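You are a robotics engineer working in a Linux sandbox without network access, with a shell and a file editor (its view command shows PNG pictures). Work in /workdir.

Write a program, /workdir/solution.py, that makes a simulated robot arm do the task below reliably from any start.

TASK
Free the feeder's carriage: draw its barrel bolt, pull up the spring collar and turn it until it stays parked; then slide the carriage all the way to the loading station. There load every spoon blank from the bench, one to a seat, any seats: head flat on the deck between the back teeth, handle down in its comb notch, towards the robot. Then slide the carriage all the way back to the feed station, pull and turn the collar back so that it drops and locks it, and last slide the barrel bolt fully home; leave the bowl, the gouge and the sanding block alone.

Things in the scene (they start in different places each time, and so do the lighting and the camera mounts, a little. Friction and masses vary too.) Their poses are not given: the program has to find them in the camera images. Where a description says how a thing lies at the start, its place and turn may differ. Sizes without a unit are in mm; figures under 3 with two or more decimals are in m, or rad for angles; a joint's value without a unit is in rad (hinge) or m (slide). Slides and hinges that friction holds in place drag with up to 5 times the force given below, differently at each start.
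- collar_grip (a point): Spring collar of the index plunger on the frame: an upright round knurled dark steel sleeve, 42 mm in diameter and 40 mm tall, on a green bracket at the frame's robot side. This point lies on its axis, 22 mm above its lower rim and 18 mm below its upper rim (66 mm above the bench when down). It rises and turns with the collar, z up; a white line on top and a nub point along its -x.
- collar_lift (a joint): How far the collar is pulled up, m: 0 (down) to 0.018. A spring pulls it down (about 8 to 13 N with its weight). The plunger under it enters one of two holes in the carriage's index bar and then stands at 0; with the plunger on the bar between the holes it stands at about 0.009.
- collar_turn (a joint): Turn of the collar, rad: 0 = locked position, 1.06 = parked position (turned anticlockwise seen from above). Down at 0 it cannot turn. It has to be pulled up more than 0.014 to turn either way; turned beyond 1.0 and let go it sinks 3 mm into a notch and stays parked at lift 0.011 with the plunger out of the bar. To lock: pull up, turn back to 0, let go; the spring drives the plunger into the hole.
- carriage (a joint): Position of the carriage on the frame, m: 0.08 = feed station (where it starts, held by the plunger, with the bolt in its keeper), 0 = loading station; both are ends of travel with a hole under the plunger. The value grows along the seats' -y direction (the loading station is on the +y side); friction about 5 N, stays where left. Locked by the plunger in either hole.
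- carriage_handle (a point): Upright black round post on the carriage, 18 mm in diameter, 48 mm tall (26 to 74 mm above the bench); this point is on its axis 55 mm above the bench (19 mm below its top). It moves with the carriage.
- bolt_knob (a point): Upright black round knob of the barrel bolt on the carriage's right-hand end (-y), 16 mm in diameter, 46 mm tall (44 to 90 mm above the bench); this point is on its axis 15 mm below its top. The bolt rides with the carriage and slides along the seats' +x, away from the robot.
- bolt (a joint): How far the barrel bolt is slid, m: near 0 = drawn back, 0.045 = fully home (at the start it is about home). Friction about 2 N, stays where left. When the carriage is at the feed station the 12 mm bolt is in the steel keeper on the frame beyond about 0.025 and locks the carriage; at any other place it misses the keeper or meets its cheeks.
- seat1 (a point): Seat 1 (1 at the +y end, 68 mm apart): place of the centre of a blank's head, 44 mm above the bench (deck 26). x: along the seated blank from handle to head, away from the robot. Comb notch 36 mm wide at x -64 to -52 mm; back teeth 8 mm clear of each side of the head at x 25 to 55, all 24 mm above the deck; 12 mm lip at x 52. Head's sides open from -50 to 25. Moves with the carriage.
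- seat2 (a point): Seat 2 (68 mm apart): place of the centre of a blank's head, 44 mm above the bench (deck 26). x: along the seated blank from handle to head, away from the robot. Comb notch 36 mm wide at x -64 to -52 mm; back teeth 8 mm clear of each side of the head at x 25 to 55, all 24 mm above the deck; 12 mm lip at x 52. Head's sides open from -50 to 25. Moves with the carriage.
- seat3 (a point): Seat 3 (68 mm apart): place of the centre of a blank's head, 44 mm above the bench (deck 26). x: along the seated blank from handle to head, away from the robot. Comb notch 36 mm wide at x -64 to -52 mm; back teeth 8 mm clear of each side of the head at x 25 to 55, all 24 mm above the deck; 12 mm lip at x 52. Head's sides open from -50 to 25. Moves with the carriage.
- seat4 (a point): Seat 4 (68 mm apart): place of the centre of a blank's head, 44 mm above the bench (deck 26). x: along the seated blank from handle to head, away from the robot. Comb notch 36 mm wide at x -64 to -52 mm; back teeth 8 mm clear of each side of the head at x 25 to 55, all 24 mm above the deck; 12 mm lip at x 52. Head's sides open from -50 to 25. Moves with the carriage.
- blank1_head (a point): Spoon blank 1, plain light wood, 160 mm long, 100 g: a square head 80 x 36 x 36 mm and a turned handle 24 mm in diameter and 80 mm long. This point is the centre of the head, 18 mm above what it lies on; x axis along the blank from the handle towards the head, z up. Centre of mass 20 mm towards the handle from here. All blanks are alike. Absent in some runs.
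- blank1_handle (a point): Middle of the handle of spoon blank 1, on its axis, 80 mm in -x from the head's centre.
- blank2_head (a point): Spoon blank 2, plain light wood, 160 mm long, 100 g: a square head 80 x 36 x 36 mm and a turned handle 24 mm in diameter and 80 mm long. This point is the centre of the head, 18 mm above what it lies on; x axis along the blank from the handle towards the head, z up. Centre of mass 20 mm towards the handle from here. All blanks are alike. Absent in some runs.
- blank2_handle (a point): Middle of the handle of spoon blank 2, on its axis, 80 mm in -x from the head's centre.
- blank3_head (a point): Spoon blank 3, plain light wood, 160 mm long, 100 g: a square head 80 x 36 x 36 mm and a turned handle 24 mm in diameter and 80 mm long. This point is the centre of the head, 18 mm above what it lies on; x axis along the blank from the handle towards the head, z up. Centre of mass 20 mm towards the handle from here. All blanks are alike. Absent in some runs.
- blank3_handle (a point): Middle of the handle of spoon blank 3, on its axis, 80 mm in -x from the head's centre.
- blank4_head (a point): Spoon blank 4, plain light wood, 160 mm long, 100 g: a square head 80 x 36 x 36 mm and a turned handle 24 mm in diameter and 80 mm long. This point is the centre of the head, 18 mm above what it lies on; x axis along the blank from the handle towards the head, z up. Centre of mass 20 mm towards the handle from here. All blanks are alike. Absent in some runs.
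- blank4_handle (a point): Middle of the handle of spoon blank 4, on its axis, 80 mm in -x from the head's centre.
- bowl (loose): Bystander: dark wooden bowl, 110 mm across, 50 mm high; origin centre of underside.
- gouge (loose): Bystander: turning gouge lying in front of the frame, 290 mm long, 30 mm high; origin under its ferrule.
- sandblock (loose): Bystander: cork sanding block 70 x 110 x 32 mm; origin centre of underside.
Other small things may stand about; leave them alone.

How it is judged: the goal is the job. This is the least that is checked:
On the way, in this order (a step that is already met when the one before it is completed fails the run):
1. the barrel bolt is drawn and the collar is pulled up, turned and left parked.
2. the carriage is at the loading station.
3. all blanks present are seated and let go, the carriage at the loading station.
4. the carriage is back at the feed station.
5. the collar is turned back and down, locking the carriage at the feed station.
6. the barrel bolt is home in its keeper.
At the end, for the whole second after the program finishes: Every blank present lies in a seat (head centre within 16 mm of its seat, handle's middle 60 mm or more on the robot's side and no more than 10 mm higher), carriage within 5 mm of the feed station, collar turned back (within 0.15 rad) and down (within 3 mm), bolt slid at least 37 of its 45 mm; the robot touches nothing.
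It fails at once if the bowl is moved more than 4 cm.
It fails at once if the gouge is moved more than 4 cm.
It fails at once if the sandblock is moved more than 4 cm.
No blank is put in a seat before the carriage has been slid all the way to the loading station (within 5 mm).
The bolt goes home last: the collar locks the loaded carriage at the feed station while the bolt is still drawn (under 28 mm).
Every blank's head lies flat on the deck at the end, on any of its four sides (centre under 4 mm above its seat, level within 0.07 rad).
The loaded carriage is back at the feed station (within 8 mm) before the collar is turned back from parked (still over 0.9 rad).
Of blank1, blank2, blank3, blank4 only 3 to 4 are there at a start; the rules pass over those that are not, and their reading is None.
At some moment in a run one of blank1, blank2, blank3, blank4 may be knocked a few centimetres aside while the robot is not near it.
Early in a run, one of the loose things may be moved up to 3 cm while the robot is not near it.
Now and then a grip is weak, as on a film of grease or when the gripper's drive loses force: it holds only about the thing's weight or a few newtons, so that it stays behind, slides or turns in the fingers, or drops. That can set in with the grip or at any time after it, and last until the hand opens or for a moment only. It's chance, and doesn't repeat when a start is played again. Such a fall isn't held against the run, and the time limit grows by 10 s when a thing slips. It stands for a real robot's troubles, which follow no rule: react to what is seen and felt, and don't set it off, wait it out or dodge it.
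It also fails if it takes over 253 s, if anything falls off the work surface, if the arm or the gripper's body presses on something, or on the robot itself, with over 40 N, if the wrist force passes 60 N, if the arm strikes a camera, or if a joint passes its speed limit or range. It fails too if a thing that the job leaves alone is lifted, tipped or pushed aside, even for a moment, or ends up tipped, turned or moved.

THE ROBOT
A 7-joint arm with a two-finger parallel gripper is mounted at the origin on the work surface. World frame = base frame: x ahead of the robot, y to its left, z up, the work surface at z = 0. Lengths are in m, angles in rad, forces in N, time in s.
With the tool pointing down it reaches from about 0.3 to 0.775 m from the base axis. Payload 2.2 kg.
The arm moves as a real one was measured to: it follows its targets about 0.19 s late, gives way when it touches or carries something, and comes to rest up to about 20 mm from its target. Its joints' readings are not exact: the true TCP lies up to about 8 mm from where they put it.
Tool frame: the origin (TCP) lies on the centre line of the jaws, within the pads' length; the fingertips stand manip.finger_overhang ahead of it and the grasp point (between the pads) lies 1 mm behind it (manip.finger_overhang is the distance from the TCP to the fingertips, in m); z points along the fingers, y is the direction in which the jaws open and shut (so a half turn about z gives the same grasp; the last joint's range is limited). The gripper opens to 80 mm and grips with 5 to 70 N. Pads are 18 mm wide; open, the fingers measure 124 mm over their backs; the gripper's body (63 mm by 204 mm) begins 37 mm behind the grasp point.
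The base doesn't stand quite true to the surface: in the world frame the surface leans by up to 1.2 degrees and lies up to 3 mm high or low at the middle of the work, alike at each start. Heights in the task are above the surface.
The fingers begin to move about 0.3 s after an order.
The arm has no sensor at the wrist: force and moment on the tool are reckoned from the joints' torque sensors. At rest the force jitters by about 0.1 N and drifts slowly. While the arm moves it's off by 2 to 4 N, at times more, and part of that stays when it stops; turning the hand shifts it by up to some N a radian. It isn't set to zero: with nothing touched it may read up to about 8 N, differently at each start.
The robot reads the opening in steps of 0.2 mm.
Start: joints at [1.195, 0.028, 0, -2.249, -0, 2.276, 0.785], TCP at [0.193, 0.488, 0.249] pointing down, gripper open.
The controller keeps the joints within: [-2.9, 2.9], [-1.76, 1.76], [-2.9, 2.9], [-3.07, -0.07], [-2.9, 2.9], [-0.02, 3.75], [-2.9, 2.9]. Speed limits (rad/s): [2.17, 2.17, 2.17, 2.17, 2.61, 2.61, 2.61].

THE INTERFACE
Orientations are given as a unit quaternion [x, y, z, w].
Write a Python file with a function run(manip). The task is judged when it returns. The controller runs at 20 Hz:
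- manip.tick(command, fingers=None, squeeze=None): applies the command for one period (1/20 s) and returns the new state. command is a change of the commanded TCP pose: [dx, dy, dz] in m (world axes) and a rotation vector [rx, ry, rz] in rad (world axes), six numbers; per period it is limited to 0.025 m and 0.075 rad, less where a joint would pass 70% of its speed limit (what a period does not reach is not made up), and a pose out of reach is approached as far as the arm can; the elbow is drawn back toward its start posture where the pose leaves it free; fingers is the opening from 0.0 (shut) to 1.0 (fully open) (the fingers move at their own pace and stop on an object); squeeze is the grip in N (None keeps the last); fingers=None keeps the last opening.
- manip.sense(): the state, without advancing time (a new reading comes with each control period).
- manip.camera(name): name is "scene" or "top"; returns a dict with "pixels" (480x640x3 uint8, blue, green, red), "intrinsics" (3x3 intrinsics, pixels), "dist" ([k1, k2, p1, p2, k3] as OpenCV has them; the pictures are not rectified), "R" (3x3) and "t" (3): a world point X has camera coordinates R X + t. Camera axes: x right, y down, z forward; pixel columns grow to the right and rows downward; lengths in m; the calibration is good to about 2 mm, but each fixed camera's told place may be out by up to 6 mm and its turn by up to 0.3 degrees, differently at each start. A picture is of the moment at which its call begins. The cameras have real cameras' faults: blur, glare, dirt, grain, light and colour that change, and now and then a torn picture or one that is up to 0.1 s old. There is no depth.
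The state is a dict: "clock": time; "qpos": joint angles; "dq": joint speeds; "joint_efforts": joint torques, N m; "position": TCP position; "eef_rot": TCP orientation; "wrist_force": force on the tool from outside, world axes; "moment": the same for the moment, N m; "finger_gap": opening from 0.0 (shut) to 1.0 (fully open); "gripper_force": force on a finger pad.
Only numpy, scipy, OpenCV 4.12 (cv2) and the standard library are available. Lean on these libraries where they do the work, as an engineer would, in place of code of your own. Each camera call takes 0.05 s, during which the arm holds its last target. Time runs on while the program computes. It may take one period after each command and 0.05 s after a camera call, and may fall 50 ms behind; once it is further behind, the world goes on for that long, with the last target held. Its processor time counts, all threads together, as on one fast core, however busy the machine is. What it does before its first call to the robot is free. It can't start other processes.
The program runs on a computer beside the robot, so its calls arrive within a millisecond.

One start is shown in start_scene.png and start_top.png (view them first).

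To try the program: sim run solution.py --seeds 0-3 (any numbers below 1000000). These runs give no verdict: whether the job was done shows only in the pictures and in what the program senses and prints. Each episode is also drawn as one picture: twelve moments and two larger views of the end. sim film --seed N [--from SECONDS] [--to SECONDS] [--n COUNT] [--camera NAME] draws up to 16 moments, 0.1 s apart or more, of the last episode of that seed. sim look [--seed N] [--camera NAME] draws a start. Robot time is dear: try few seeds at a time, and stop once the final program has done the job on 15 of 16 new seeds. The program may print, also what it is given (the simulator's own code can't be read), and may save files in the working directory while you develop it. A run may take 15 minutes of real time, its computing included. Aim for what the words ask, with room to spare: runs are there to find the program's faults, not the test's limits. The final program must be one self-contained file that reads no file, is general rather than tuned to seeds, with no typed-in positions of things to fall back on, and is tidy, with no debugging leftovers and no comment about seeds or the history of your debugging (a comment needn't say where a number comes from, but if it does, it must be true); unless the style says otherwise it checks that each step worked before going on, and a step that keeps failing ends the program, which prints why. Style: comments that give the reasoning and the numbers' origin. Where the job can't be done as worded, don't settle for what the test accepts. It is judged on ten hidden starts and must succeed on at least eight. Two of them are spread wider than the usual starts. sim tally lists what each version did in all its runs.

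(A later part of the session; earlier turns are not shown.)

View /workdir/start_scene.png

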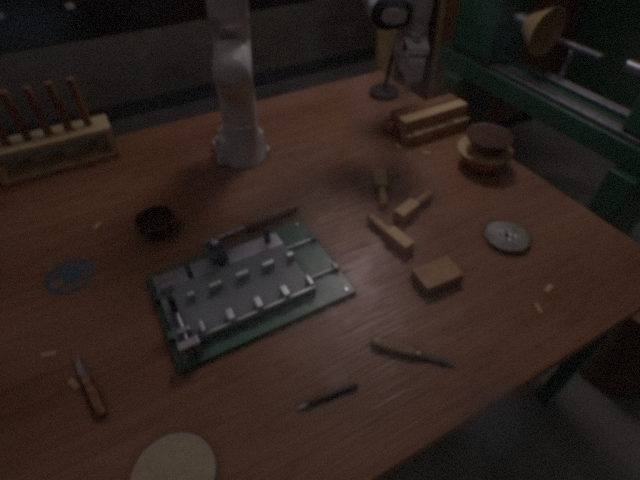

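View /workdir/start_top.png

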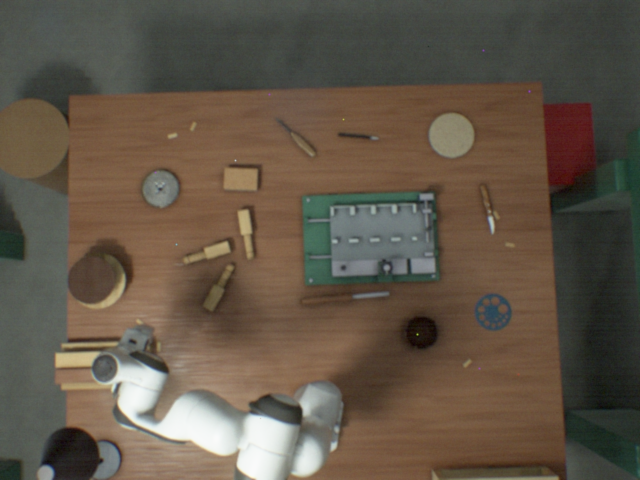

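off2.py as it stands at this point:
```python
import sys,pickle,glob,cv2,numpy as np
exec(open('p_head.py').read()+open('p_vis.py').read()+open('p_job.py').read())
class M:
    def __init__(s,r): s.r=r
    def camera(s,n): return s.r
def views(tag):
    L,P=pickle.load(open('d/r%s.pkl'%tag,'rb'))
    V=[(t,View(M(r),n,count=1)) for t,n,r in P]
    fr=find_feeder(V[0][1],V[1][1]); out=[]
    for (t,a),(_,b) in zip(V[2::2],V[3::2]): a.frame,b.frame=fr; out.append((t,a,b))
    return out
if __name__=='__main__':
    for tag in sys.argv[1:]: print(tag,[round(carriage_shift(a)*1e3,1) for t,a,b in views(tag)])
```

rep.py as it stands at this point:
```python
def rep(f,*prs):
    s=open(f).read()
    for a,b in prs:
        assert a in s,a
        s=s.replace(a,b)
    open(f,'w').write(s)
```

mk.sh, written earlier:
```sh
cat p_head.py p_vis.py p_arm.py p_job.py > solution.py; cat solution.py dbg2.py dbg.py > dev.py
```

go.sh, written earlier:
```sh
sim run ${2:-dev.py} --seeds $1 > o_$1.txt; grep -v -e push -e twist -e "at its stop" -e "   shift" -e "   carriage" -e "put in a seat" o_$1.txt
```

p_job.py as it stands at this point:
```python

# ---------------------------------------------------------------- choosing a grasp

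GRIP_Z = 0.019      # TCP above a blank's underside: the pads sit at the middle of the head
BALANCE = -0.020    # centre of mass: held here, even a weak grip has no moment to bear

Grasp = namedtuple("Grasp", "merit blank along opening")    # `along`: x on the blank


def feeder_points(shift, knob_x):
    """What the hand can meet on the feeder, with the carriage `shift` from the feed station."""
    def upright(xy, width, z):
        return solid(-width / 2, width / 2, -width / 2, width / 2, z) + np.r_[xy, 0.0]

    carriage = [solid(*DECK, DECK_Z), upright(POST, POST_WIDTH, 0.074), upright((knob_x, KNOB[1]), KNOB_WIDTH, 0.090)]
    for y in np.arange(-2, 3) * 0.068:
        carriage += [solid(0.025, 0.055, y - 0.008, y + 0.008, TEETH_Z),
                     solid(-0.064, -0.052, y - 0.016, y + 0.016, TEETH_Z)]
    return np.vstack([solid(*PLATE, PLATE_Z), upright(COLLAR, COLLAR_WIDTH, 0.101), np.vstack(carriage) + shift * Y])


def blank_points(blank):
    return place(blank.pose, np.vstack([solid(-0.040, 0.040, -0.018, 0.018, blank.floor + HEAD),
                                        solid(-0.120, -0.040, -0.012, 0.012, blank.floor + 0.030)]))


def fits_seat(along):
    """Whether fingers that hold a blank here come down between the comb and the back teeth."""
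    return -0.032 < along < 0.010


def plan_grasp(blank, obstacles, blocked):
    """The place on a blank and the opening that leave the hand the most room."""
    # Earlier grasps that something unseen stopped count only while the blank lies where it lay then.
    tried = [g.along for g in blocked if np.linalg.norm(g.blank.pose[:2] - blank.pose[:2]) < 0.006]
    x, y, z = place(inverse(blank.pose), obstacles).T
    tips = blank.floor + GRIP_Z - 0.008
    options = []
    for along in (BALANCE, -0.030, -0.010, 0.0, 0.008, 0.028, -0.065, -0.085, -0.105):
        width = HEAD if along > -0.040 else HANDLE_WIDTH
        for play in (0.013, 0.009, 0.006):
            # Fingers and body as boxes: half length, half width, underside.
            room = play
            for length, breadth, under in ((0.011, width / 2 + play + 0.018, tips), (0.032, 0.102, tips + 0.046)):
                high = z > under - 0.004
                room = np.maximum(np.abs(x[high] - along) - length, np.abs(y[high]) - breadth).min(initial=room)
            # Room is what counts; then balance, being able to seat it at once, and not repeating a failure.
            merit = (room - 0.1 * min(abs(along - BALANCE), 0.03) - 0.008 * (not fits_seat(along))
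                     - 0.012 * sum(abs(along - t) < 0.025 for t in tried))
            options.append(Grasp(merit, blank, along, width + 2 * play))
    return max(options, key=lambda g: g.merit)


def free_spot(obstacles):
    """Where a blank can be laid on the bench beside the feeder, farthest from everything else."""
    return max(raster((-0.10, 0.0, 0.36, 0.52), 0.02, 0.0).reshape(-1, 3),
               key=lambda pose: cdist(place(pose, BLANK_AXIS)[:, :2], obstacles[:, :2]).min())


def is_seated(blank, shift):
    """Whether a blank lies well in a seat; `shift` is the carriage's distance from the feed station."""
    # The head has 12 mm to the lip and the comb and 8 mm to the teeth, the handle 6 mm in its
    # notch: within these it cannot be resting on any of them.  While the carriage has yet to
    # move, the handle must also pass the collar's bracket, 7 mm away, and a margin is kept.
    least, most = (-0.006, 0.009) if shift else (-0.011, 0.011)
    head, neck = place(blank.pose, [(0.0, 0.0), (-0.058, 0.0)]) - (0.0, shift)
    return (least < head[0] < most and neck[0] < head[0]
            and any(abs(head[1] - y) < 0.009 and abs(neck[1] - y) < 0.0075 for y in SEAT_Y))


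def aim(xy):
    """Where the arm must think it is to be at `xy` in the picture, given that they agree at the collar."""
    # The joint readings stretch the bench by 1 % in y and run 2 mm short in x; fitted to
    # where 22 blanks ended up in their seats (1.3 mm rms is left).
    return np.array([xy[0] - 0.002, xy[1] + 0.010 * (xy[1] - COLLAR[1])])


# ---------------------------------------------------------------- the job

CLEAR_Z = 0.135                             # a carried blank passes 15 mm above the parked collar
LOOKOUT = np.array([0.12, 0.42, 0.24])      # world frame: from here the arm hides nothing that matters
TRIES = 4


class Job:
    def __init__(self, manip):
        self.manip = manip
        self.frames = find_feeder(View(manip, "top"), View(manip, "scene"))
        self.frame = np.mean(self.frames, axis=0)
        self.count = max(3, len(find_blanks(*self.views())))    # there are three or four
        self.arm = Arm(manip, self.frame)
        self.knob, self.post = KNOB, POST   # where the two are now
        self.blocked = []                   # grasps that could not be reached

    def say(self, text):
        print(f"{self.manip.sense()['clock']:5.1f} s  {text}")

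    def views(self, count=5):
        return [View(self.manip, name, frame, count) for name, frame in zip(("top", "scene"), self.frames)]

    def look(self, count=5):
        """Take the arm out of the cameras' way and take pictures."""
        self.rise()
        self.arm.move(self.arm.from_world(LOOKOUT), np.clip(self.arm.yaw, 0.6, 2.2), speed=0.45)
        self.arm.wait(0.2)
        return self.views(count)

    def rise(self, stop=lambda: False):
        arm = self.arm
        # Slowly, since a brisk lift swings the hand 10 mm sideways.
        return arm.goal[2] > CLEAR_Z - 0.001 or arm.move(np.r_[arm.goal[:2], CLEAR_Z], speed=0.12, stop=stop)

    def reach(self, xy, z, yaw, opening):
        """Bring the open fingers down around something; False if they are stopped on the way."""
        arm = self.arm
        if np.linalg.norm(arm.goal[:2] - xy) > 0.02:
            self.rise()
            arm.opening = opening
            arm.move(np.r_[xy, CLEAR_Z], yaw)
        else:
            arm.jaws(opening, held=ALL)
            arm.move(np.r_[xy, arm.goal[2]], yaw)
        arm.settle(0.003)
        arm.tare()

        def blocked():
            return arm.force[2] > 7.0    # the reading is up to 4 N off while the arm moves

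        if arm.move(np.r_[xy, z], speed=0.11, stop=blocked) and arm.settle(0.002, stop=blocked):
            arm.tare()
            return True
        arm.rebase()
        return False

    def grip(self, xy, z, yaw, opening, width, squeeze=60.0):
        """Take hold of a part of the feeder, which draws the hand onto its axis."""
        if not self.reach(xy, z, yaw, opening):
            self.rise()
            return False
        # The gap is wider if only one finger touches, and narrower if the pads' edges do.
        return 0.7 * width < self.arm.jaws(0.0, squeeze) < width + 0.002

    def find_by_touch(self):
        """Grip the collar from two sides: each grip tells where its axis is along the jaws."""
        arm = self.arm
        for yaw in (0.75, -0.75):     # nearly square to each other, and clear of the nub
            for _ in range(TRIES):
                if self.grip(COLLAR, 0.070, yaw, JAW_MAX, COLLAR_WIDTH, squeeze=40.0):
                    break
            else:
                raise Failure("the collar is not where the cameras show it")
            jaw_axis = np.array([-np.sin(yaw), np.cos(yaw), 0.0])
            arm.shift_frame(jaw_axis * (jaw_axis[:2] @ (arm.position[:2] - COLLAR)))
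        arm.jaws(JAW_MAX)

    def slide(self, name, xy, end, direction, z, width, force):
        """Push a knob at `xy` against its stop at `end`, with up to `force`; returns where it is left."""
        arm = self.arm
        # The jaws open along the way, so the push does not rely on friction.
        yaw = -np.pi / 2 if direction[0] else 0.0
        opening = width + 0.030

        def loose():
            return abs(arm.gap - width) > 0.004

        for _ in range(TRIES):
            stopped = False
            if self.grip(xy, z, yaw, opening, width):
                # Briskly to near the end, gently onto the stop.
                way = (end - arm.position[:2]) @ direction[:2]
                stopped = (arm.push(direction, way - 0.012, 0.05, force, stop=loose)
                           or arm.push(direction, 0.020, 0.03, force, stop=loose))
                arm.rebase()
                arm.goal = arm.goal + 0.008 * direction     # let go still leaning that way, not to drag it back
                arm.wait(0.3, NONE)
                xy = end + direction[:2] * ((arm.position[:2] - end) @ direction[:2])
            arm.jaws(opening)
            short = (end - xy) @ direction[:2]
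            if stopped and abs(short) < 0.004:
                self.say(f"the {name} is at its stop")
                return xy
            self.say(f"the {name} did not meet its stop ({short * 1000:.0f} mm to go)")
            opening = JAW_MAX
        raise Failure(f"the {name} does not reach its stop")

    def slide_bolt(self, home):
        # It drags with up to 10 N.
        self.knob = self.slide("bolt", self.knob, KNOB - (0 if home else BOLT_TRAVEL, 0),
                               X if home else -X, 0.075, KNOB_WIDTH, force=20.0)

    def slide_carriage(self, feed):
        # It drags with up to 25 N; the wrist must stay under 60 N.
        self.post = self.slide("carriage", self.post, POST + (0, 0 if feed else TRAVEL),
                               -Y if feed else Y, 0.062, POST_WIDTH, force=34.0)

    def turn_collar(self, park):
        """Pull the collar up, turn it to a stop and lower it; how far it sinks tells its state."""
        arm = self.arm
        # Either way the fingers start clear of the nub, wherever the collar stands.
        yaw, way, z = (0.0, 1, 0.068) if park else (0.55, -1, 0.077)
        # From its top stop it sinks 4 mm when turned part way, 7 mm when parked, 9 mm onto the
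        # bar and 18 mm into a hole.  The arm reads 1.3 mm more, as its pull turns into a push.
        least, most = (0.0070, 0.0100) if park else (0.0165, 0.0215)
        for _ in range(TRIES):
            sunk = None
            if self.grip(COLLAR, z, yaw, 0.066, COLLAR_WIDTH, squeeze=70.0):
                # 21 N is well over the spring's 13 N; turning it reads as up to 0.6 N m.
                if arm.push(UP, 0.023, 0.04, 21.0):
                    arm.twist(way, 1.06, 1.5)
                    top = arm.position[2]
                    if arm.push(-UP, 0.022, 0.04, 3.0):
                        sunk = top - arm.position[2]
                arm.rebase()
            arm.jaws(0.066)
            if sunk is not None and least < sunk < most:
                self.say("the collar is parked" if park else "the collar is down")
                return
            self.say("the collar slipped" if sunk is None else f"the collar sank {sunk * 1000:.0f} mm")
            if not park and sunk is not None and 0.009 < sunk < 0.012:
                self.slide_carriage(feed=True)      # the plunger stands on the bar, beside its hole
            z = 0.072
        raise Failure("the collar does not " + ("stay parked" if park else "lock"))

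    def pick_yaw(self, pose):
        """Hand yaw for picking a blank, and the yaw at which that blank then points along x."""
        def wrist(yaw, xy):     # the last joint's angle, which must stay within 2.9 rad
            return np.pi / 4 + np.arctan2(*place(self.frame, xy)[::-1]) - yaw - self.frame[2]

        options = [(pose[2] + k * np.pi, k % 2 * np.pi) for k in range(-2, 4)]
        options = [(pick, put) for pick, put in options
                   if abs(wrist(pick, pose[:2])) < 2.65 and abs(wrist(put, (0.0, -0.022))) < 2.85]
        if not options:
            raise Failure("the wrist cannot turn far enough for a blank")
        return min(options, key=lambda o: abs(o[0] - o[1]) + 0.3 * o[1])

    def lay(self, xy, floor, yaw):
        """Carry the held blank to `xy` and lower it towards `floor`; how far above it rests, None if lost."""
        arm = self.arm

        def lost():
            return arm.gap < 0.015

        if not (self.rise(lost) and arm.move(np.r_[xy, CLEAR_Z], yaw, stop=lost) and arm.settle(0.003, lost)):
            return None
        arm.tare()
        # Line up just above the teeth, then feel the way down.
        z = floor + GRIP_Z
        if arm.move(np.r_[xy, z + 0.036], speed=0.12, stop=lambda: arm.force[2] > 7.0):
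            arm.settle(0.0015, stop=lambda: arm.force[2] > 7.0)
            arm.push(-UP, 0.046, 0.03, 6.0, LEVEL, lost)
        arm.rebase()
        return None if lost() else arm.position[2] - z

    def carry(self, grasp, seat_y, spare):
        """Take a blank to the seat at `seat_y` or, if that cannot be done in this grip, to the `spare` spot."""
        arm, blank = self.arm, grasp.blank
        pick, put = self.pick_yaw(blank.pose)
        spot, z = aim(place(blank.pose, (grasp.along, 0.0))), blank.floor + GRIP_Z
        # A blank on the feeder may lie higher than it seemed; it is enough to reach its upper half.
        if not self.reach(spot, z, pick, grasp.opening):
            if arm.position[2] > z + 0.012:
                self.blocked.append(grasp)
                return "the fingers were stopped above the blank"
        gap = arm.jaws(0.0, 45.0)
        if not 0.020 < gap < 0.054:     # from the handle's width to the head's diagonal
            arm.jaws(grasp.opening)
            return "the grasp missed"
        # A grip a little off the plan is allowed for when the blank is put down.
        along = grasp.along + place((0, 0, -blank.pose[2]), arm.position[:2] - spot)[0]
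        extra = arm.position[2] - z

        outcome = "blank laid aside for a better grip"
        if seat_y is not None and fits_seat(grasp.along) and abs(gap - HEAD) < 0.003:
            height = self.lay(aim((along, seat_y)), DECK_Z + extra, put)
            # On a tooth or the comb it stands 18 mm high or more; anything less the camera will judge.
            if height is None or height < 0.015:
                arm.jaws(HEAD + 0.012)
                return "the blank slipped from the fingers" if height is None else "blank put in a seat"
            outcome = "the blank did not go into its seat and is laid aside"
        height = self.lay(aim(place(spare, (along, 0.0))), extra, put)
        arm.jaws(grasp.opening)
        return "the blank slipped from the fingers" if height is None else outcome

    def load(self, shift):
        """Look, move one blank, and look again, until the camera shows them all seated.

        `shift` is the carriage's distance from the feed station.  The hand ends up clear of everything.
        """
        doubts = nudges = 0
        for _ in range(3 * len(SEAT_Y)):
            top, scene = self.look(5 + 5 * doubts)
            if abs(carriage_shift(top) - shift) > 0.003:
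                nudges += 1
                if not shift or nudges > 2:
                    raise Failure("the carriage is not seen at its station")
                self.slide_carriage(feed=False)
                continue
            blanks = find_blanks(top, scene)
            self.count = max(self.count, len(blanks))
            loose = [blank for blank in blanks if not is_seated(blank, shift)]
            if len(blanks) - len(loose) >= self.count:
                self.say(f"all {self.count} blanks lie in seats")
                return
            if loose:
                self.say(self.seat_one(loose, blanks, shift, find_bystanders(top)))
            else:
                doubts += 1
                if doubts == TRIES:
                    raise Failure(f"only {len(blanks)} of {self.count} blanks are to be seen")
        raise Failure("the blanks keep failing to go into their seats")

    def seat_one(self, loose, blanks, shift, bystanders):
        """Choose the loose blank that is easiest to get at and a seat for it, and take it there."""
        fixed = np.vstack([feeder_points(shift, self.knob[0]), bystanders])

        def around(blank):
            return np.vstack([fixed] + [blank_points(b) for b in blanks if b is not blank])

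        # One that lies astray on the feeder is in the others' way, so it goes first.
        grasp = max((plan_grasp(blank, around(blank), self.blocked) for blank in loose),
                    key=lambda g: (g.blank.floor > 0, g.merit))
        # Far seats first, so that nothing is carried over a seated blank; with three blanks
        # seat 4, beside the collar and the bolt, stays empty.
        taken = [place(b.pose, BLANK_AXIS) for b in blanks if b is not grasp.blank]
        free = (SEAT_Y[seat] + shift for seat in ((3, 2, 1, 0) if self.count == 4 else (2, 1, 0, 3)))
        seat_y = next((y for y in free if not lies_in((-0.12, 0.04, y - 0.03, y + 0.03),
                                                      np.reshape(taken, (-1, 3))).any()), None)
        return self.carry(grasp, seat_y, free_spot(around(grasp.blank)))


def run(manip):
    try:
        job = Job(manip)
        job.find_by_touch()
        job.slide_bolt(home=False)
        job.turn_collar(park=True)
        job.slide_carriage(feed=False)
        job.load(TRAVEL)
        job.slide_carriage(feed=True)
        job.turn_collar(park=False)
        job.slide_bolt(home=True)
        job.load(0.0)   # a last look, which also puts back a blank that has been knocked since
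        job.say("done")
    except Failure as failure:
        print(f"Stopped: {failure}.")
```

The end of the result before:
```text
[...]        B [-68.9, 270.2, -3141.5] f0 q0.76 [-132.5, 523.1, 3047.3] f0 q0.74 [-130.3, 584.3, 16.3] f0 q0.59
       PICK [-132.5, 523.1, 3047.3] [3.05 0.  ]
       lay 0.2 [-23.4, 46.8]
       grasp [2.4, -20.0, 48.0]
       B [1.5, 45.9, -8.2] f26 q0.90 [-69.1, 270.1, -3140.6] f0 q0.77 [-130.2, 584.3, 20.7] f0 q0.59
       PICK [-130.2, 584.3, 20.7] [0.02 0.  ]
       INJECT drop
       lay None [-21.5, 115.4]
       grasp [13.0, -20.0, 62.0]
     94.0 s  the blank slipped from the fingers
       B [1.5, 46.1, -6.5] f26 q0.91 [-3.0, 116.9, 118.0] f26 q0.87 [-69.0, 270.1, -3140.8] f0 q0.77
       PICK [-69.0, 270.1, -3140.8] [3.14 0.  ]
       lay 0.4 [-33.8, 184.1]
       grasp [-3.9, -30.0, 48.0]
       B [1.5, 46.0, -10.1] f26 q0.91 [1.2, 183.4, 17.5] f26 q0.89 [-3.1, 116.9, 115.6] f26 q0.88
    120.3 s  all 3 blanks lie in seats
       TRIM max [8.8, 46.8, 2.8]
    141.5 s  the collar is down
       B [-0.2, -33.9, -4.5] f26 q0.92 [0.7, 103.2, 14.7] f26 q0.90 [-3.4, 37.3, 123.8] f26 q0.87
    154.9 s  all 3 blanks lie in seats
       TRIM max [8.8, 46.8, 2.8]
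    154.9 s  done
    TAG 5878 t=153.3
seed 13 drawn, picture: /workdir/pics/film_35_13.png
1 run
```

```bash
cd /workdir; cat > show2.py <<'E'
from off2 import *
r=[]
for a in sys.argv[1:]:
    tag,*ids=a.split(':'); V=views(tag)
    for i in ids:
        t,top,sc=V[int(i)]; col=[]
        for v in (top,sc):
            G=raster((-.21,.11,-.2,.24),.0007,.056).transpose(1,0,2)[::-1,::-1]; u=v.pixels(G).astype('f4')
            I=cv2.remap(v.lens['pixels'],u[...,0],u[...,1],cv2.INTER_CUBIC).astype('f4'); I=np.clip((I-I.mean())*(50/I.std())+128,0,255).astype('u1')
            cv2.putText(I,'%s %.0f'%(tag,t),(5,20),0,.7,(255,255,255)); col.append(I)
        r.append(np.vstack(col))
cv2.imwrite('a.png',np.hstack(r))
E
python3 show2.py 441:-2:-1 5878:-1; grep -A12 "144.6 s" o_11.txt
```

View /workdir/a.png

```text
    144.6 s  all 4 blanks lie in seats
       TRIM max [8.4, 46.8, 2.9]
       152.4 push [-0. -1. -0.] False [-144.0, 117.9, 62.2] [ 4. 13. -5.] 17.2
       154.0 push [-0. -1. -0.] True [-144.1, 105.0, 62.2] [ 0. 34. -0.] 17.2
    155.2 s  the carriage is at its stop
       161.2 push [0. 0. 1.] True [-149.5, -30.3, 84.6] [  8.  -4. -27.] 41.0
       twist to -0.526 Mz 2.18 [-149.4, -30.1, 84.8]
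       164.8 push [-0. -0. -1.] True [-149.5, -29.9, 65.9] [-1.  2.  5.] 41.0
    165.6 s  the collar is down
       172.5 push [1. 0. 0.] False [-41.8, -172.9, 75.1] [-10.  -1.  -1.] 15.0
       173.2 push [1. 0. 0.] True [-30.2, -173.1, 75.1] [-20.   3.   1.] 15.2
    174.4 s  the bolt is at its stop
       carriage 0.5
```

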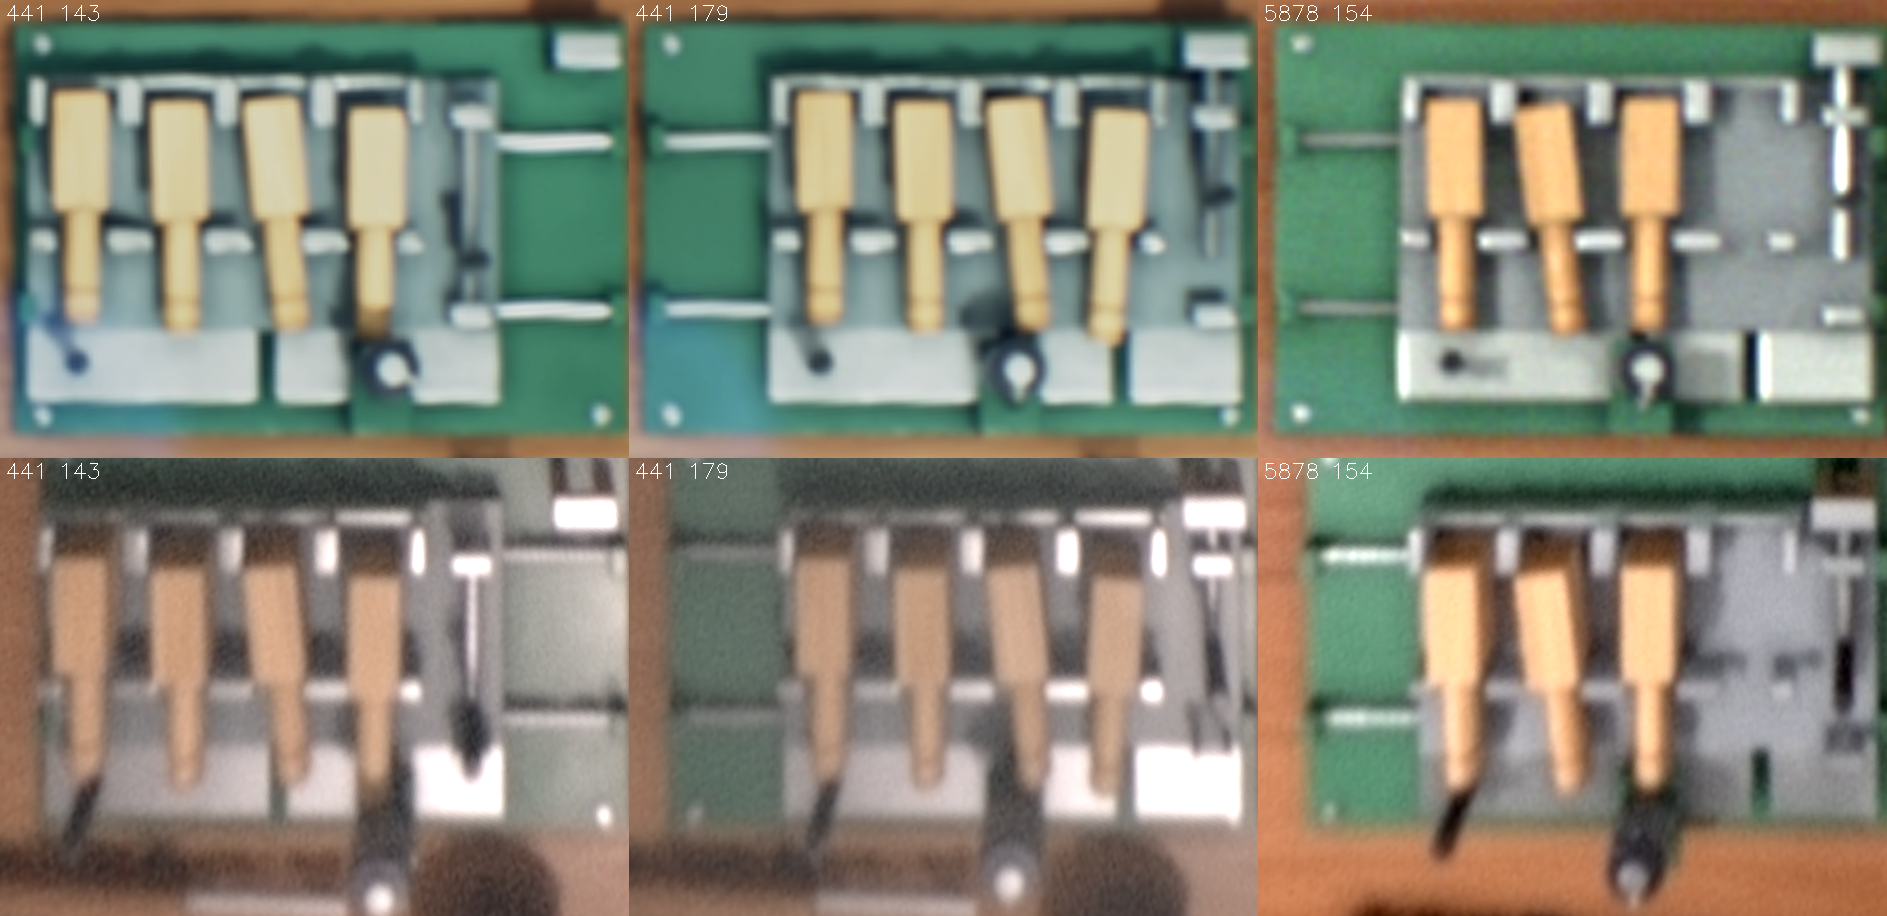

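```bash
cd /workdir; cat o1.txt o_6-9.txt o_10.txt o_11.txt o_13.txt | grep -E "^seed [0-9]+:|push \[-1. -0. -0.\] True|push \[0. 1. 0.\] True|push \[1. 0. 0.\] True|push \[-0. -1. -0.\] True|twist" | cut -c1-90
```

```text
seed 3: ran (159.83 s, 9.38 s of it while the program computed)
       20.4 push [-1. -0. -0.] True [-77.8, -173.4, 73.1] [20. -2. -2.] 15.2
       twist to 1.087 Mz -2.13 [-148.9, -29.1, 85.2]
       41.8 push [0. 1. 0.] True [-143.6, 188.5, 61.4] [ -0. -35.  -3.] 17.2
       133.5 push [-0. -1. -0.] True [-144.5, 104.7, 62.4] [-1. 34.  3.] 17.2
       twist to -0.532 Mz 2.21 [-149.9, -30.0, 84.9]
       151.4 push [1. 0. 0.] True [-30.8, -174.2, 73.7] [-21.   6.   5.] 15.2
seed 4: ran (170.58 s, 9.48 s of it while the program computed)
       20.9 push [-1. -0. -0.] True [-76.8, -173.7, 72.8] [20. -0. -2.] 15.2
       twist to 1.084 Mz -2.21 [-148.5, -29.6, 84.8]
       41.9 push [0. 1. 0.] True [-143.5, 188.3, 61.5] [  4. -34.  -5.] 17.2
       143.3 push [-0. -1. -0.] True [-143.7, 104.9, 62.3] [-0. 34.  0.] 17.2
       twist to -0.535 Mz 2.21 [-149.5, -30.0, 84.8]
       162.4 push [1. 0. 0.] True [-29.6, -172.3, 74.7] [-21.   3.   3.] 15.2
seed 5: ran (169.84 s, 9.69 s of it while the program computed)
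       19.8 push [-1. -0. -0.] True [-77.1, -172.2, 72.8] [21. -0. -1.] 15.2
       twist to 1.104 Mz -1.68 [-149.5, -29.6, 86.7]
       41.5 push [0. 1. 0.] True [-143.4, 188.5, 61.7] [  2. -34.  -2.] 17.2
       143.1 push [-0. -1. -0.] True [-143.8, 105.3, 62.1] [ 2. 34. -4.] 17.2
       twist to -0.561 Mz 1.84 [-150.0, -30.0, 84.8]
       161.9 push [1. 0. 0.] True [-30.2, -172.3, 74.7] [-21.   1.   3.] 15.2
seed 6: ran (172.2 s, 9.9 s of it while the program computed)
       20.4 push [-1. -0. -0.] True [-78.2, -173.4, 72.8] [21. -0.  0.] 15.2
       twist to 1.091 Mz -2.19 [-148.8, -28.9, 84.5]
       41.5 push [0. 1. 0.] True [-142.7, 188.6, 61.5] [  1. -35.  -9.] 17.2
       145.9 push [-0. -1. -0.] True [-144.3, 105.4, 62.4] [-0. 34.  1.] 17.2
       twist to -0.529 Mz 2.10 [-149.8, -30.0, 84.9]
       164.1 push [1. 0. 0.] True [-31.1, -173.4, 73.4] [-20.   6.   5.] 15.0
seed 7: ran (163.95 s, 7.85 s of it while the program computed)
       21.3 push [-1. -0. -0.] True [-77.2, -172.0, 73.7] [20. -1. -1.] 15.2
       twist to 1.086 Mz -2.27 [-148.0, -28.4, 85.5]
       43.3 push [0. 1. 0.] True [-143.4, 188.5, 61.8] [  1. -34.  -3.] 17.2
       136.6 push [-0. -1. -0.] True [-144.0, 105.0, 62.0] [ 3. 34. -5.] 17.2
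       twist to -0.535 Mz 2.02 [-149.6, -30.0, 84.8]
       156.0 push [1. 0. 0.] True [-30.4, -172.9, 75.4] [-21.   3.   2.] 15.2
seed 8: ran (143.22 s, 7.87 s of it while the program computed)
       20.5 push [-1. -0. -0.] True [-77.1, -173.0, 73.1] [21. -2. -3.] 15.2
       twist to 1.092 Mz -2.19 [-148.7, -28.8, 85.1]
       42.4 push [0. 1. 0.] True [-143.5, 188.7, 61.2] [  3. -34.  -5.] 17.2
       116.5 push [-0. -1. -0.] True [-142.8, 104.9, 60.2] [-3. 34.  2.] 17.4
       twist to -0.532 Mz 2.19 [-149.9, -29.9, 84.9]
       134.8 push [1. 0. 0.] True [-30.3, -173.5, 73.7] [-21.   4.   5.] 15.2
seed 9: ran (175.99 s, 9.34 s of it while the program computed)
       20.5 push [-1. -0. -0.] True [-78.1, -173.1, 73.3] [20.  0. -1.] 15.2
       twist to 1.086 Mz -2.17 [-149.0, -28.8, 84.7]
       41.8 push [0. 1. 0.] True [-143.1, 188.5, 61.5] [  1. -34.  -4.] 17.2
       149.5 push [-0. -1. -0.] True [-144.5, 105.0, 62.2] [ 0. 34. -0.] 17.2
       twist to -0.529 Mz 2.06 [-150.0, -29.9, 84.7]
       167.9 push [1. 0. 0.] True [-31.0, -173.4, 73.9] [-21.   7.   4.] 15.2
seed 10: ran (177.16 s, 9.11 s of it while the program computed)
       20.4 push [-1. -0. -0.] True [-76.8, -172.9, 73.3] [21. -1. -2.] 15.2
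       twist to 1.089 Mz -2.18 [-149.4, -30.0, 89.0]
       47.6 push [0. 1. 0.] True [-143.7, 188.4, 61.7] [  2. -34.  -3.] 17.2
       149.7 push [-0. -1. -0.] True [-143.5, 105.0, 62.2] [ 2. 34. -4.] 17.2
       twist to -0.549 Mz 2.10 [-149.7, -30.3, 84.7]
       169.0 push [1. 0. 0.] True [-29.9, -172.7, 75.4] [-21.   3.   2.] 15.2
seed 11: ran (181.47 s, 8.22 s of it while the program computed)
       25.0 push [-1. -0. -0.] True [-77.3, -172.2, 73.5] [21. -1. -3.] 15.0
       twist to 1.331 Mz -0.10 [-148.3, -27.8, 102.5]
       twist to 0.151 Mz -2.44 [-150.9, -30.6, 79.4]
       59.7 push [0. 1. 0.] True [-145.7, 188.4, 61.7] [ -0. -34.  -4.] 17.2
       154.0 push [-0. -1. -0.] True [-144.1, 105.0, 62.2] [ 0. 34. -0.] 17.2
       twist to -0.526 Mz 2.18 [-149.4, -30.1, 84.8]
       173.2 push [1. 0. 0.] True [-30.2, -173.1, 75.1] [-20.   3.   1.] 15.2
seed 13: ran (156.32 s, 8.28 s of it while the program computed)
       20.3 push [-1. -0. -0.] True [-77.8, -172.9, 73.2] [20. -1. -2.] 15.2
       twist to 1.088 Mz -2.06 [-148.6, -28.4, 84.6]
       42.0 push [0. 1. 0.] True [-143.3, 188.7, 61.6] [  4. -34.  -5.] 17.2
       129.8 push [-0. -1. -0.] True [-144.2, 105.2, 62.0] [ 2. 35. -2.] 17.2
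       twist to -0.532 Mz 2.12 [-149.9, -29.9, 84.8]
       148.2 push [1. 0. 0.] True [-30.9, -172.9, 73.5] [-21.   3.   4.] 15.2
```

```bash
cd /workdir; python3 - <<'E'
from rep import rep
s=open('p_job.py').read(); i=s.index('def is_seated'); j=s.index('def aim(')
s=s[:i]+'''def is_seated(blank, shift, strict):
    """Whether a blank lies in a seat; `shift` is the carriage's distance from the feed station."""
    # The head has 12 mm to the lip and the comb and 8 mm to the teeth, the handle 6 mm in its
    # notch: within these it cannot be resting on any of them.  The strict limits keep a margin
    # for the camera, and keep the handle off the collar's bracket, which it meets 6 mm back.
    back, ahead, at_teeth, at_comb = (0.003, 0.009, 0.0055, 0.0045) if strict else (0.011, 0.011, 0.0085, 0.007)
    head, front, neck = place(blank.pose, [(0.0, 0.0), (0.035, 0.0), (-0.058, 0.0)]) - (0.0, shift)
    return (-back < head[0] < ahead and neck[0] < head[0]
            and any(abs(front[1] - y) < at_teeth and abs(neck[1] - y) < at_comb for y in SEAT_Y))


'''+s[j:]
open('p_job.py','w').write(s)
rep('p_job.py',("            loose = [blank for blank in blanks if not is_seated(blank, shift)]\n",
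"""            # Straighten whatever is not well seated, as long as the carriage has yet to move and there
            # is time: of the 253 s, a blank takes 20 s and locking up 40 s.
            strict = shift > 0 and self.manip.sense()["clock"] < 165
            loose = [blank for blank in blanks if not is_seated(blank, shift, strict)]
"""),("aim((along, seat_y))","aim((along + SEAT_X, seat_y))"),
("BALANCE = -0.020 ","SEAT_X = 0.002      # where in its seat a head is put: midway between the bracket and the lip, less a drift\nBALANCE = -0.020 "))
rep('p_job.py',("where in its seat a head is put: midway between the bracket and the lip, less a drift","a head is put this far forward in its seat, to keep its handle off the collar's bracket"))
E
sh mk.sh; cat > flt2.py <<'E'

_N=[0]; _lay2=Job.lay
def _l2(s,xy,floor,yaw):
    _N[0]+=1
    if _N[0] in PUT:
        x,y,z,w=PUT[_N[0]]; s.rise(); s.arm.move([x,y,.135],yaw+w); s.arm.move([x,y,z]); s.arm.wait(.4); s.arm.jaws(.06); print('   INJECT put'); return None
    return _lay2(s,xy,floor,yaw)
Job.lay=_l2
E
mkf(){ (cat dev.py; echo "$1"; cat flt2.py) > $2; }
mkf "PUT={1:(-.03,.09,.12,-.9),3:(-.06,.235,.11,-.5)}" f1.py; mkf "PUT={3:(-.03,.07,.12,-.6)}" f2.py; mkf "PUT={1:(-.14,.275,.07,0),4:(.02,.15,.12,-1.4)}" f3.py
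sh go.sh 13 f1.py > r1 & sh go.sh 8 f2.py > r2 & sh go.sh 4 f3.py > r3; wait; cat r1 r2 r3
```

```text
seed 13: ran (192.08 s, 11.38 s of it while the program computed)
  peaks (forces smoothed over 0.04 s; joint_speed as a share of its limit): {'wrist_N': 34.83, 'joint_speed': 0.64}
  printed:
       B [-53.7, 312.2, -2795.4] f0 q0.76 [-142.9, 484.9, 2442.4] f0 q0.66 [-128.6, 577.1, 140.0] f0 q0.55
       FRAME [597.5, -174.3, -27.9] [1.2, 5.3, 0.0]
     32.6 s  the collar is parked
       B [-53.5, 312.3, -2797.0] f0 q0.77 [-132.5, 523.1, 3047.4] f0 q0.74 [-130.3, 584.3, 19.6] f0 q0.59
       PICK [-53.5, 312.3, -2797.0] [3.49 0.  ]
       INJECT put
       grasp [13.0, -20.0, 62.0]
     63.3 s  the blank slipped from the fingers
       B [-20.4, 73.4, -1432.4] f26 q0.86 [-132.6, 523.1, 3047.5] f0 q0.75 [-130.2, 584.2, 24.8] f0 q0.59
       PICK [-20.4, 73.4, -1432.4] [-1.43  0.  ]
       lay None [-30.6, 46.8]
       grasp [-8.9, -30.0, 48.0]
     74.7 s  the blank slipped from the fingers
       B [-19.3, 75.8, -1448.9] f26 q0.85 [-132.5, 523.1, 3047.5] f0 q0.75 [-130.3, 584.3, 16.8] f0 q0.59
       PICK [-19.3, 75.8, -1448.9] [-1.45  0.  ]
       INJECT put
       grasp [-6.7, -30.0, 54.0]
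     91.0 s  the blank slipped from the fingers
       B [-132.5, 523.1, 3046.5] f0 q0.75 [10.4, 308.2, 6.6] f0 q0.74 [-130.3, 584.3, 15.6] f0 q0.58
       PICK [10.4, 308.2, 6.6] [0.01 0.  ]
       lay 0.3 [-18.4, 46.8]
       grasp [13.0, -20.0, 62.0]
       B [5.1, 45.9, 12.3] f26 q0.90 [-132.5, 523.1, 3047.7] f0 q0.75 [-130.3, 584.4, 14.4] f0 q0.59
       PICK [-132.5, 523.1, 3047.7] [3.05 0.  ]
       lay -0.1 [-21.6, 115.4]
       grasp [2.5, -20.0, 48.0]
       B [5.0, 45.9, 12.3] f26 q0.91 [3.6, 114.2, -10.7] f26 q0.89 [-130.3, 584.3, 16.2] f0 q0.59
       PICK [-130.3, 584.3, 16.2] [0.02 0.  ]
       lay -0.3 [-19.2, 184.1]
       grasp [13.0, -20.0, 62.0]
       B [4.9, 45.9, 12.3] f26 q0.91 [3.6, 114.3, -10.6] f26 q0.90 [5.1, 183.3, 21.8] f26 q0.89
    155.0 s  all 3 blanks lie in seats
       TRIM max [17.6, 46.8, 11.2]
    176.1 s  the collar is down
       B [2.9, 34.0, -10.4] f26 q0.91 [5.0, -33.7, 20.5] f26 q0.91 [4.0, 103.3, 18.9] f26 q0.89
    190.6 s  all 3 blanks lie in seats
       TRIM max [17.6, 46.8, 11.2]
    190.6 s  done
    TAG 5878 t=188.9
seed 13 drawn, picture: /workdir/pics/film_38_13.png
1 run
seed 8: ran (221.7 s, 13.4 s of it while the program computed)
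  peaks (forces smoothed over 0.04 s; joint_speed as a share of its limit): {'wrist_N': 36.39, 'joint_speed': 0.61}
  printed:
       B [-148.3, 502.3, -2474.2] f0 q0.81 [-56.9, 307.4, -2540.9] f0 q0.81 [-246.9, 405.8, 1258.5] f0 q0.75
       FRAME [664.1, -156.9, 30.6] [2.4, 0.4, -0.0]
     32.7 s  the collar is parked
       B [-148.3, 502.3, -2475.6] f0 q0.81 [-52.8, 382.2, -2365.2] f0 q0.80 [-246.8, 405.8, 1258.3] f0 q0.75
       PICK [-148.3, 502.3, -2475.6] [0.67 3.14]
       lay -10.1 [-21.4, 46.8]
       grasp [13.0, -20.0, 62.0]
       B [-0.3, 44.9, -3.1] f26 q0.93 [-52.9, 382.1, -2365.6] f0 q0.80 [-246.9, 405.8, 1258.4] f0 q0.75
       PICK [-52.9, 382.1, -2365.6] [0.78 3.14]
       lay 0.3 [-21.8, 115.4]
       grasp [13.0, -20.0, 62.0]
       B [-0.4, 44.9, -2.7] f26 q0.93 [1.7, 113.6, 16.3] f26 q0.92 [-246.9, 405.8, 1259.0] f0 q0.75
       PICK [-246.9, 405.8, 1259.0] [1.26 0.  ]
       INJECT put
       grasp [13.0, -20.0, 62.0]
    100.7 s  the blank slipped from the fingers
       B [-8.3, 69.1, -511.5] f50 q0.70
       PICK [-8.3, 69.1, -511.5] [-0.51  0.  ]
       lay 26.7 [-19.5, 46.8]
       lay -9.5 [-121.5, 525.5]
       grasp [13.0, -20.0, 62.0]
    124.5 s  the blank did not go into its seat and is laid aside
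       B [1.4, 42.1, -74.8] f26 q0.90 [-0.8, 118.3, 70.3] f26 q0.90 [-94.1, 521.4, 19.0] f0 q0.83
       PICK [-0.8, 118.3, 70.3] [0.07 0.  ]
       lay 3.3 [-19.1, 115.4]
       grasp [8.7, -20.0, 54.0]
       B [4.8, 113.0, 2.7] f26 q0.92 [1.4, 42.1, -73.6] f26 q0.90 [-93.9, 521.5, 19.3] f0 q0.83
       PICK [1.4, 42.1, -73.6] [-0.07  0.  ]
       lay -0.1 [-17.9, 46.8]
       grasp [6.0, -20.0, 48.0]
       B [4.8, 113.0, 2.7] f26 q0.92 [5.2, 44.7, -2.8] f26 q0.92 [-93.9, 521.4, 19.0] f0 q0.83
       PICK [-93.9, 521.4, 19.0] [0.02 0.  ]
       lay -0.1 [-18.7, 184.1]
       grasp [13.0, -20.0, 62.0]
       B [2.3, 181.7, 21.0] f26 q0.93 [4.8, 113.0, 2.9] f26 q0.92 [5.3, 44.7, -2.5] f26 q0.91
    184.9 s  all 3 blanks lie in seats
       TRIM max [10.1, 46.9, 2.8]
    206.6 s  the collar is down
       B [3.8, 101.7, 22.2] f26 q0.93 [4.2, 33.0, 4.4] f26 q0.92 [5.6, -35.5, -0.5] f26 q0.91
    220.2 s  all 3 blanks lie in seats
       TRIM max [10.1, 46.9, 3.0]
    220.2 s  done
    TAG 8498 t=218.4
seed 8 drawn, picture: /workdir/pics/film_39_8.png
1 run
seed 4: ran (189.67 s, 10.47 s of it while the program computed)
  peaks (forces smoothed over 0.04 s; joint_speed as a share of its limit): {'wrist_N': 35.29, 'joint_speed': 0.69}
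  printed:
       B [10.0, 544.3, 2127.1] f0 q0.75 [-59.2, 699.2, 2020.9] f0 q0.69 [-31.0, 413.6, 161.8] f0 q0.64
       FRAME [555.1, -242.8, -52.2] [-8.3, 3.8, -0.0]
     33.0 s  the collar is parked
       B [10.0, 544.2, 2127.3] f0 q0.75 [-67.3, 715.6, 2001.8] f0 q0.75 [-31.2, 413.7, 163.7] f0 q0.65
       PICK [10.0, 544.2, 2127.3] [2.13 0.  ]
       INJECT put
       grasp [13.0, -20.0, 62.0]
     59.6 s  the blank slipped from the fingers
       B [-67.4, 715.6, 2002.9] f0 q0.73 [-124.4, 300.0, 200.3] f0 q0.70 [-31.2, 413.6, 163.4] f0 q0.64
       PICK [-67.4, 715.6, 2002.9] [2. 0.]
       lay -0.1 [-19.4, 46.8]
       grasp [13.0, -20.0, 62.0]
       B [1.5, 45.2, -1.8] f26 q0.83 [-124.4, 300.0, 197.6] f0 q0.70 [-31.3, 413.7, 162.8] f0 q0.67
       PICK [-31.3, 413.7, 162.8] [0.16 0.  ]
       lay 0.6 [-18.4, 115.4]
       grasp [13.0, -20.0, 62.0]
       B [6.2, 114.0, 11.0] f26 q0.85 [1.6, 45.2, -3.1] f26 q0.83 [-124.3, 300.0, 198.3] f0 q0.70
       PICK [-124.3, 300.0, 198.3] [0.2 0. ]
       INJECT put
       grasp [5.3, 8.0, 62.0]
    114.1 s  the blank slipped from the fingers
       B [6.2, 113.9, 10.1] f26 q0.85 [1.6, 45.1, -2.8] f26 q0.83 [-2.0, 275.3, -780.2] f0 q0.77
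       PICK [-2.0, 275.3, -780.2] [-0.78  0.  ]
       lay 0.2 [-29.0, 184.1]
       grasp [12.0, -30.0, 62.0]
       B [2.0, 181.7, 11.3] f26 q0.89 [6.3, 113.9, 9.2] f26 q0.85 [1.6, 45.2, -3.2] f26 q0.83
    135.8 s  all 3 blanks lie in seats
       TRIM max [8.1, 47.0, 2.6]
    156.9 s  the collar is down
       B [2.2, 101.8, 16.1] f26 q0.87 [3.4, -34.9, -5.1] f26 q0.86 [14.1, 34.1, 10.8] f26 q0.77
       PICK [14.1, 34.1, 10.8] [0.01 0.  ]
       lay -0.2 [-19.5, 34.6]
       grasp [6.0, -20.0, 48.0]
       B [2.2, 101.8, 15.9] f26 q0.87 [3.4, -34.9, -5.1] f26 q0.86 [-3.9, 34.4, -0.7] f26 q0.83
    188.3 s  all 3 blanks lie in seats
       TRIM max [14.1, 47.0, 2.7]
    188.3 s  done
    TAG 564 t=186.8
seed 4 drawn, picture: /workdir/pics/film_37_4.png
1 run
```

```bash
cd /workdir; cat > off7.py <<'E'
from off2 import *
for tag in sys.argv[1:]:
  for t,a,b in views(tag)[-3:]:
    a.channels['warm']=-a.channels['cold']; a.channels['mix']=.65*a.channels['warm']+.35*a.channels['wood']
    o=[]
    for x in sorted(find_blanks(a,b),key=lambda b:b.pose[1]):
        if x.floor:
            o.append(' '.join('%5.1f'%(a.refine(c,blank_shape(.026),x.pose)[0][0]*1e3) for c in('wood','mix','warm'))+' y%+.1f'%((a.refine('warm',blank_shape(.026),x.pose)[0][1]-x.pose[1])*1e3))
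    print(tag,'%3.0f'%t,' | '.join(o))
E
python3 off7.py 564 441 5642 5279 3652 8498 6619; sim film --seed 13 --from 66 --to 75 --n 6; python3 show2.py 5878:2 8498:4 564:-2
```

View /workdir/a.png

```text
564 135   1.6   2.9   4.5 y+0.6 |   6.3   6.7   6.9 y+0.1 |   2.0   2.2   2.8 y+0.7
564 169   3.4   3.6   3.6 y+1.0 |  14.1   5.2   5.5 y+0.0 |   2.3   3.7   4.3 y+1.3
564 187   3.4   3.6   3.6 y+1.1 |  -3.9  -3.4  -2.4 y+0.3 |   2.2   3.7   4.4 y+1.3
441 124  -4.7  -4.6  -4.4 y+1.9 |   1.1   1.7   2.1 y+2.1 |  -0.7  -0.7  -0.7 y+3.0
441 143  -4.6  -4.5  -4.4 y+1.4 |   0.4   1.7   2.0 y+1.2 |  -0.8  -0.8  -0.7 y+3.0 |   5.8   6.1   8.0 y+1.4
441 179  -8.1  -7.1  -6.5 y-1.2 |  -0.3  -0.0   1.2 y+0.1 |  -0.6  -0.4  -0.3 y+1.0 |   5.5   5.7   5.8 y+0.4
5642 115   1.6   1.6   2.3 y-0.4 |   0.8   0.1   1.5 y-0.2
5642 134   1.6   1.6   2.4 y-0.3 |   0.7   0.3   1.6 y-0.0 |  -2.4  -2.5  -2.5 y+0.5
5642 170   2.5   2.3   2.3 y-0.3 |   1.8   1.5   1.8 y-0.8 |  -2.9  -3.0  -2.6 y+0.3
5279 121  -1.8  -1.2   0.5 y-4.2 |   0.8   1.2   1.4 y-4.3 |   1.4   0.7   2.0 y-2.1
5279 139  -1.7  -1.0   0.5 y-4.1 |   1.2   1.4   1.6 y-4.0 |   0.9   0.7   2.0 y-2.6 |   1.1   1.0   1.9 y-2.4
5279 173  -1.8  -0.7  -0.5 y-4.3 |   0.1  -0.1  -0.2 y-4.8 |   0.6   0.6   0.7 y-2.5 |   1.9   1.9   2.1 y-2.9
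3652 121   1.5   1.6   3.0 y-1.7 |   2.9   3.9   5.4 y-1.6 |   0.8   1.0   1.5 y-1.1
3652 139   1.6   1.8   3.0 y-1.9 |   2.9   3.9   5.4 y-1.4 |   0.6   0.9   1.5 y-1.1 |  -1.0  -0.5   0.1 y-1.4
3652 174   2.2   2.5   3.4 y-2.0 |   2.8   3.1   4.4 y-2.2 |   1.2   0.6   1.7 y-1.9 |  -1.1  -1.1  -0.7 y-1.7
8498 165   5.3   6.1   7.1 y+1.2 |   4.8   4.9   4.9 y+0.9
8498 184   5.3   6.2   7.1 y+1.4 |   4.8   4.9   4.9 y+1.1 |   2.3   3.3   4.6 y+2.6
8498 219   5.6   5.7   6.4 y+0.4 |   4.2   4.3   4.4 y+1.0 |   3.8   4.2   4.4 y+2.0
6619 106   2.6   2.7   2.7 y-1.6 |   2.4   2.2   2.5 y-1.7 |   0.0   0.0   0.5 y-0.4
6619 126   2.6   2.6   2.8 y-1.7 |   2.4   2.2   2.4 y-2.0 |   0.0  -0.1   0.5 y-0.4 |  -0.7  -0.9  -0.7 y+0.1
6619 161   2.7   2.5   2.7 y-2.1 |   2.0   1.9   2.2 y-2.3 |  -0.2  -0.3   0.6 y-0.9 |  -1.2  -1.7  -1.6 y-0.2
picture: /workdir/pics/part_0_13.png
```

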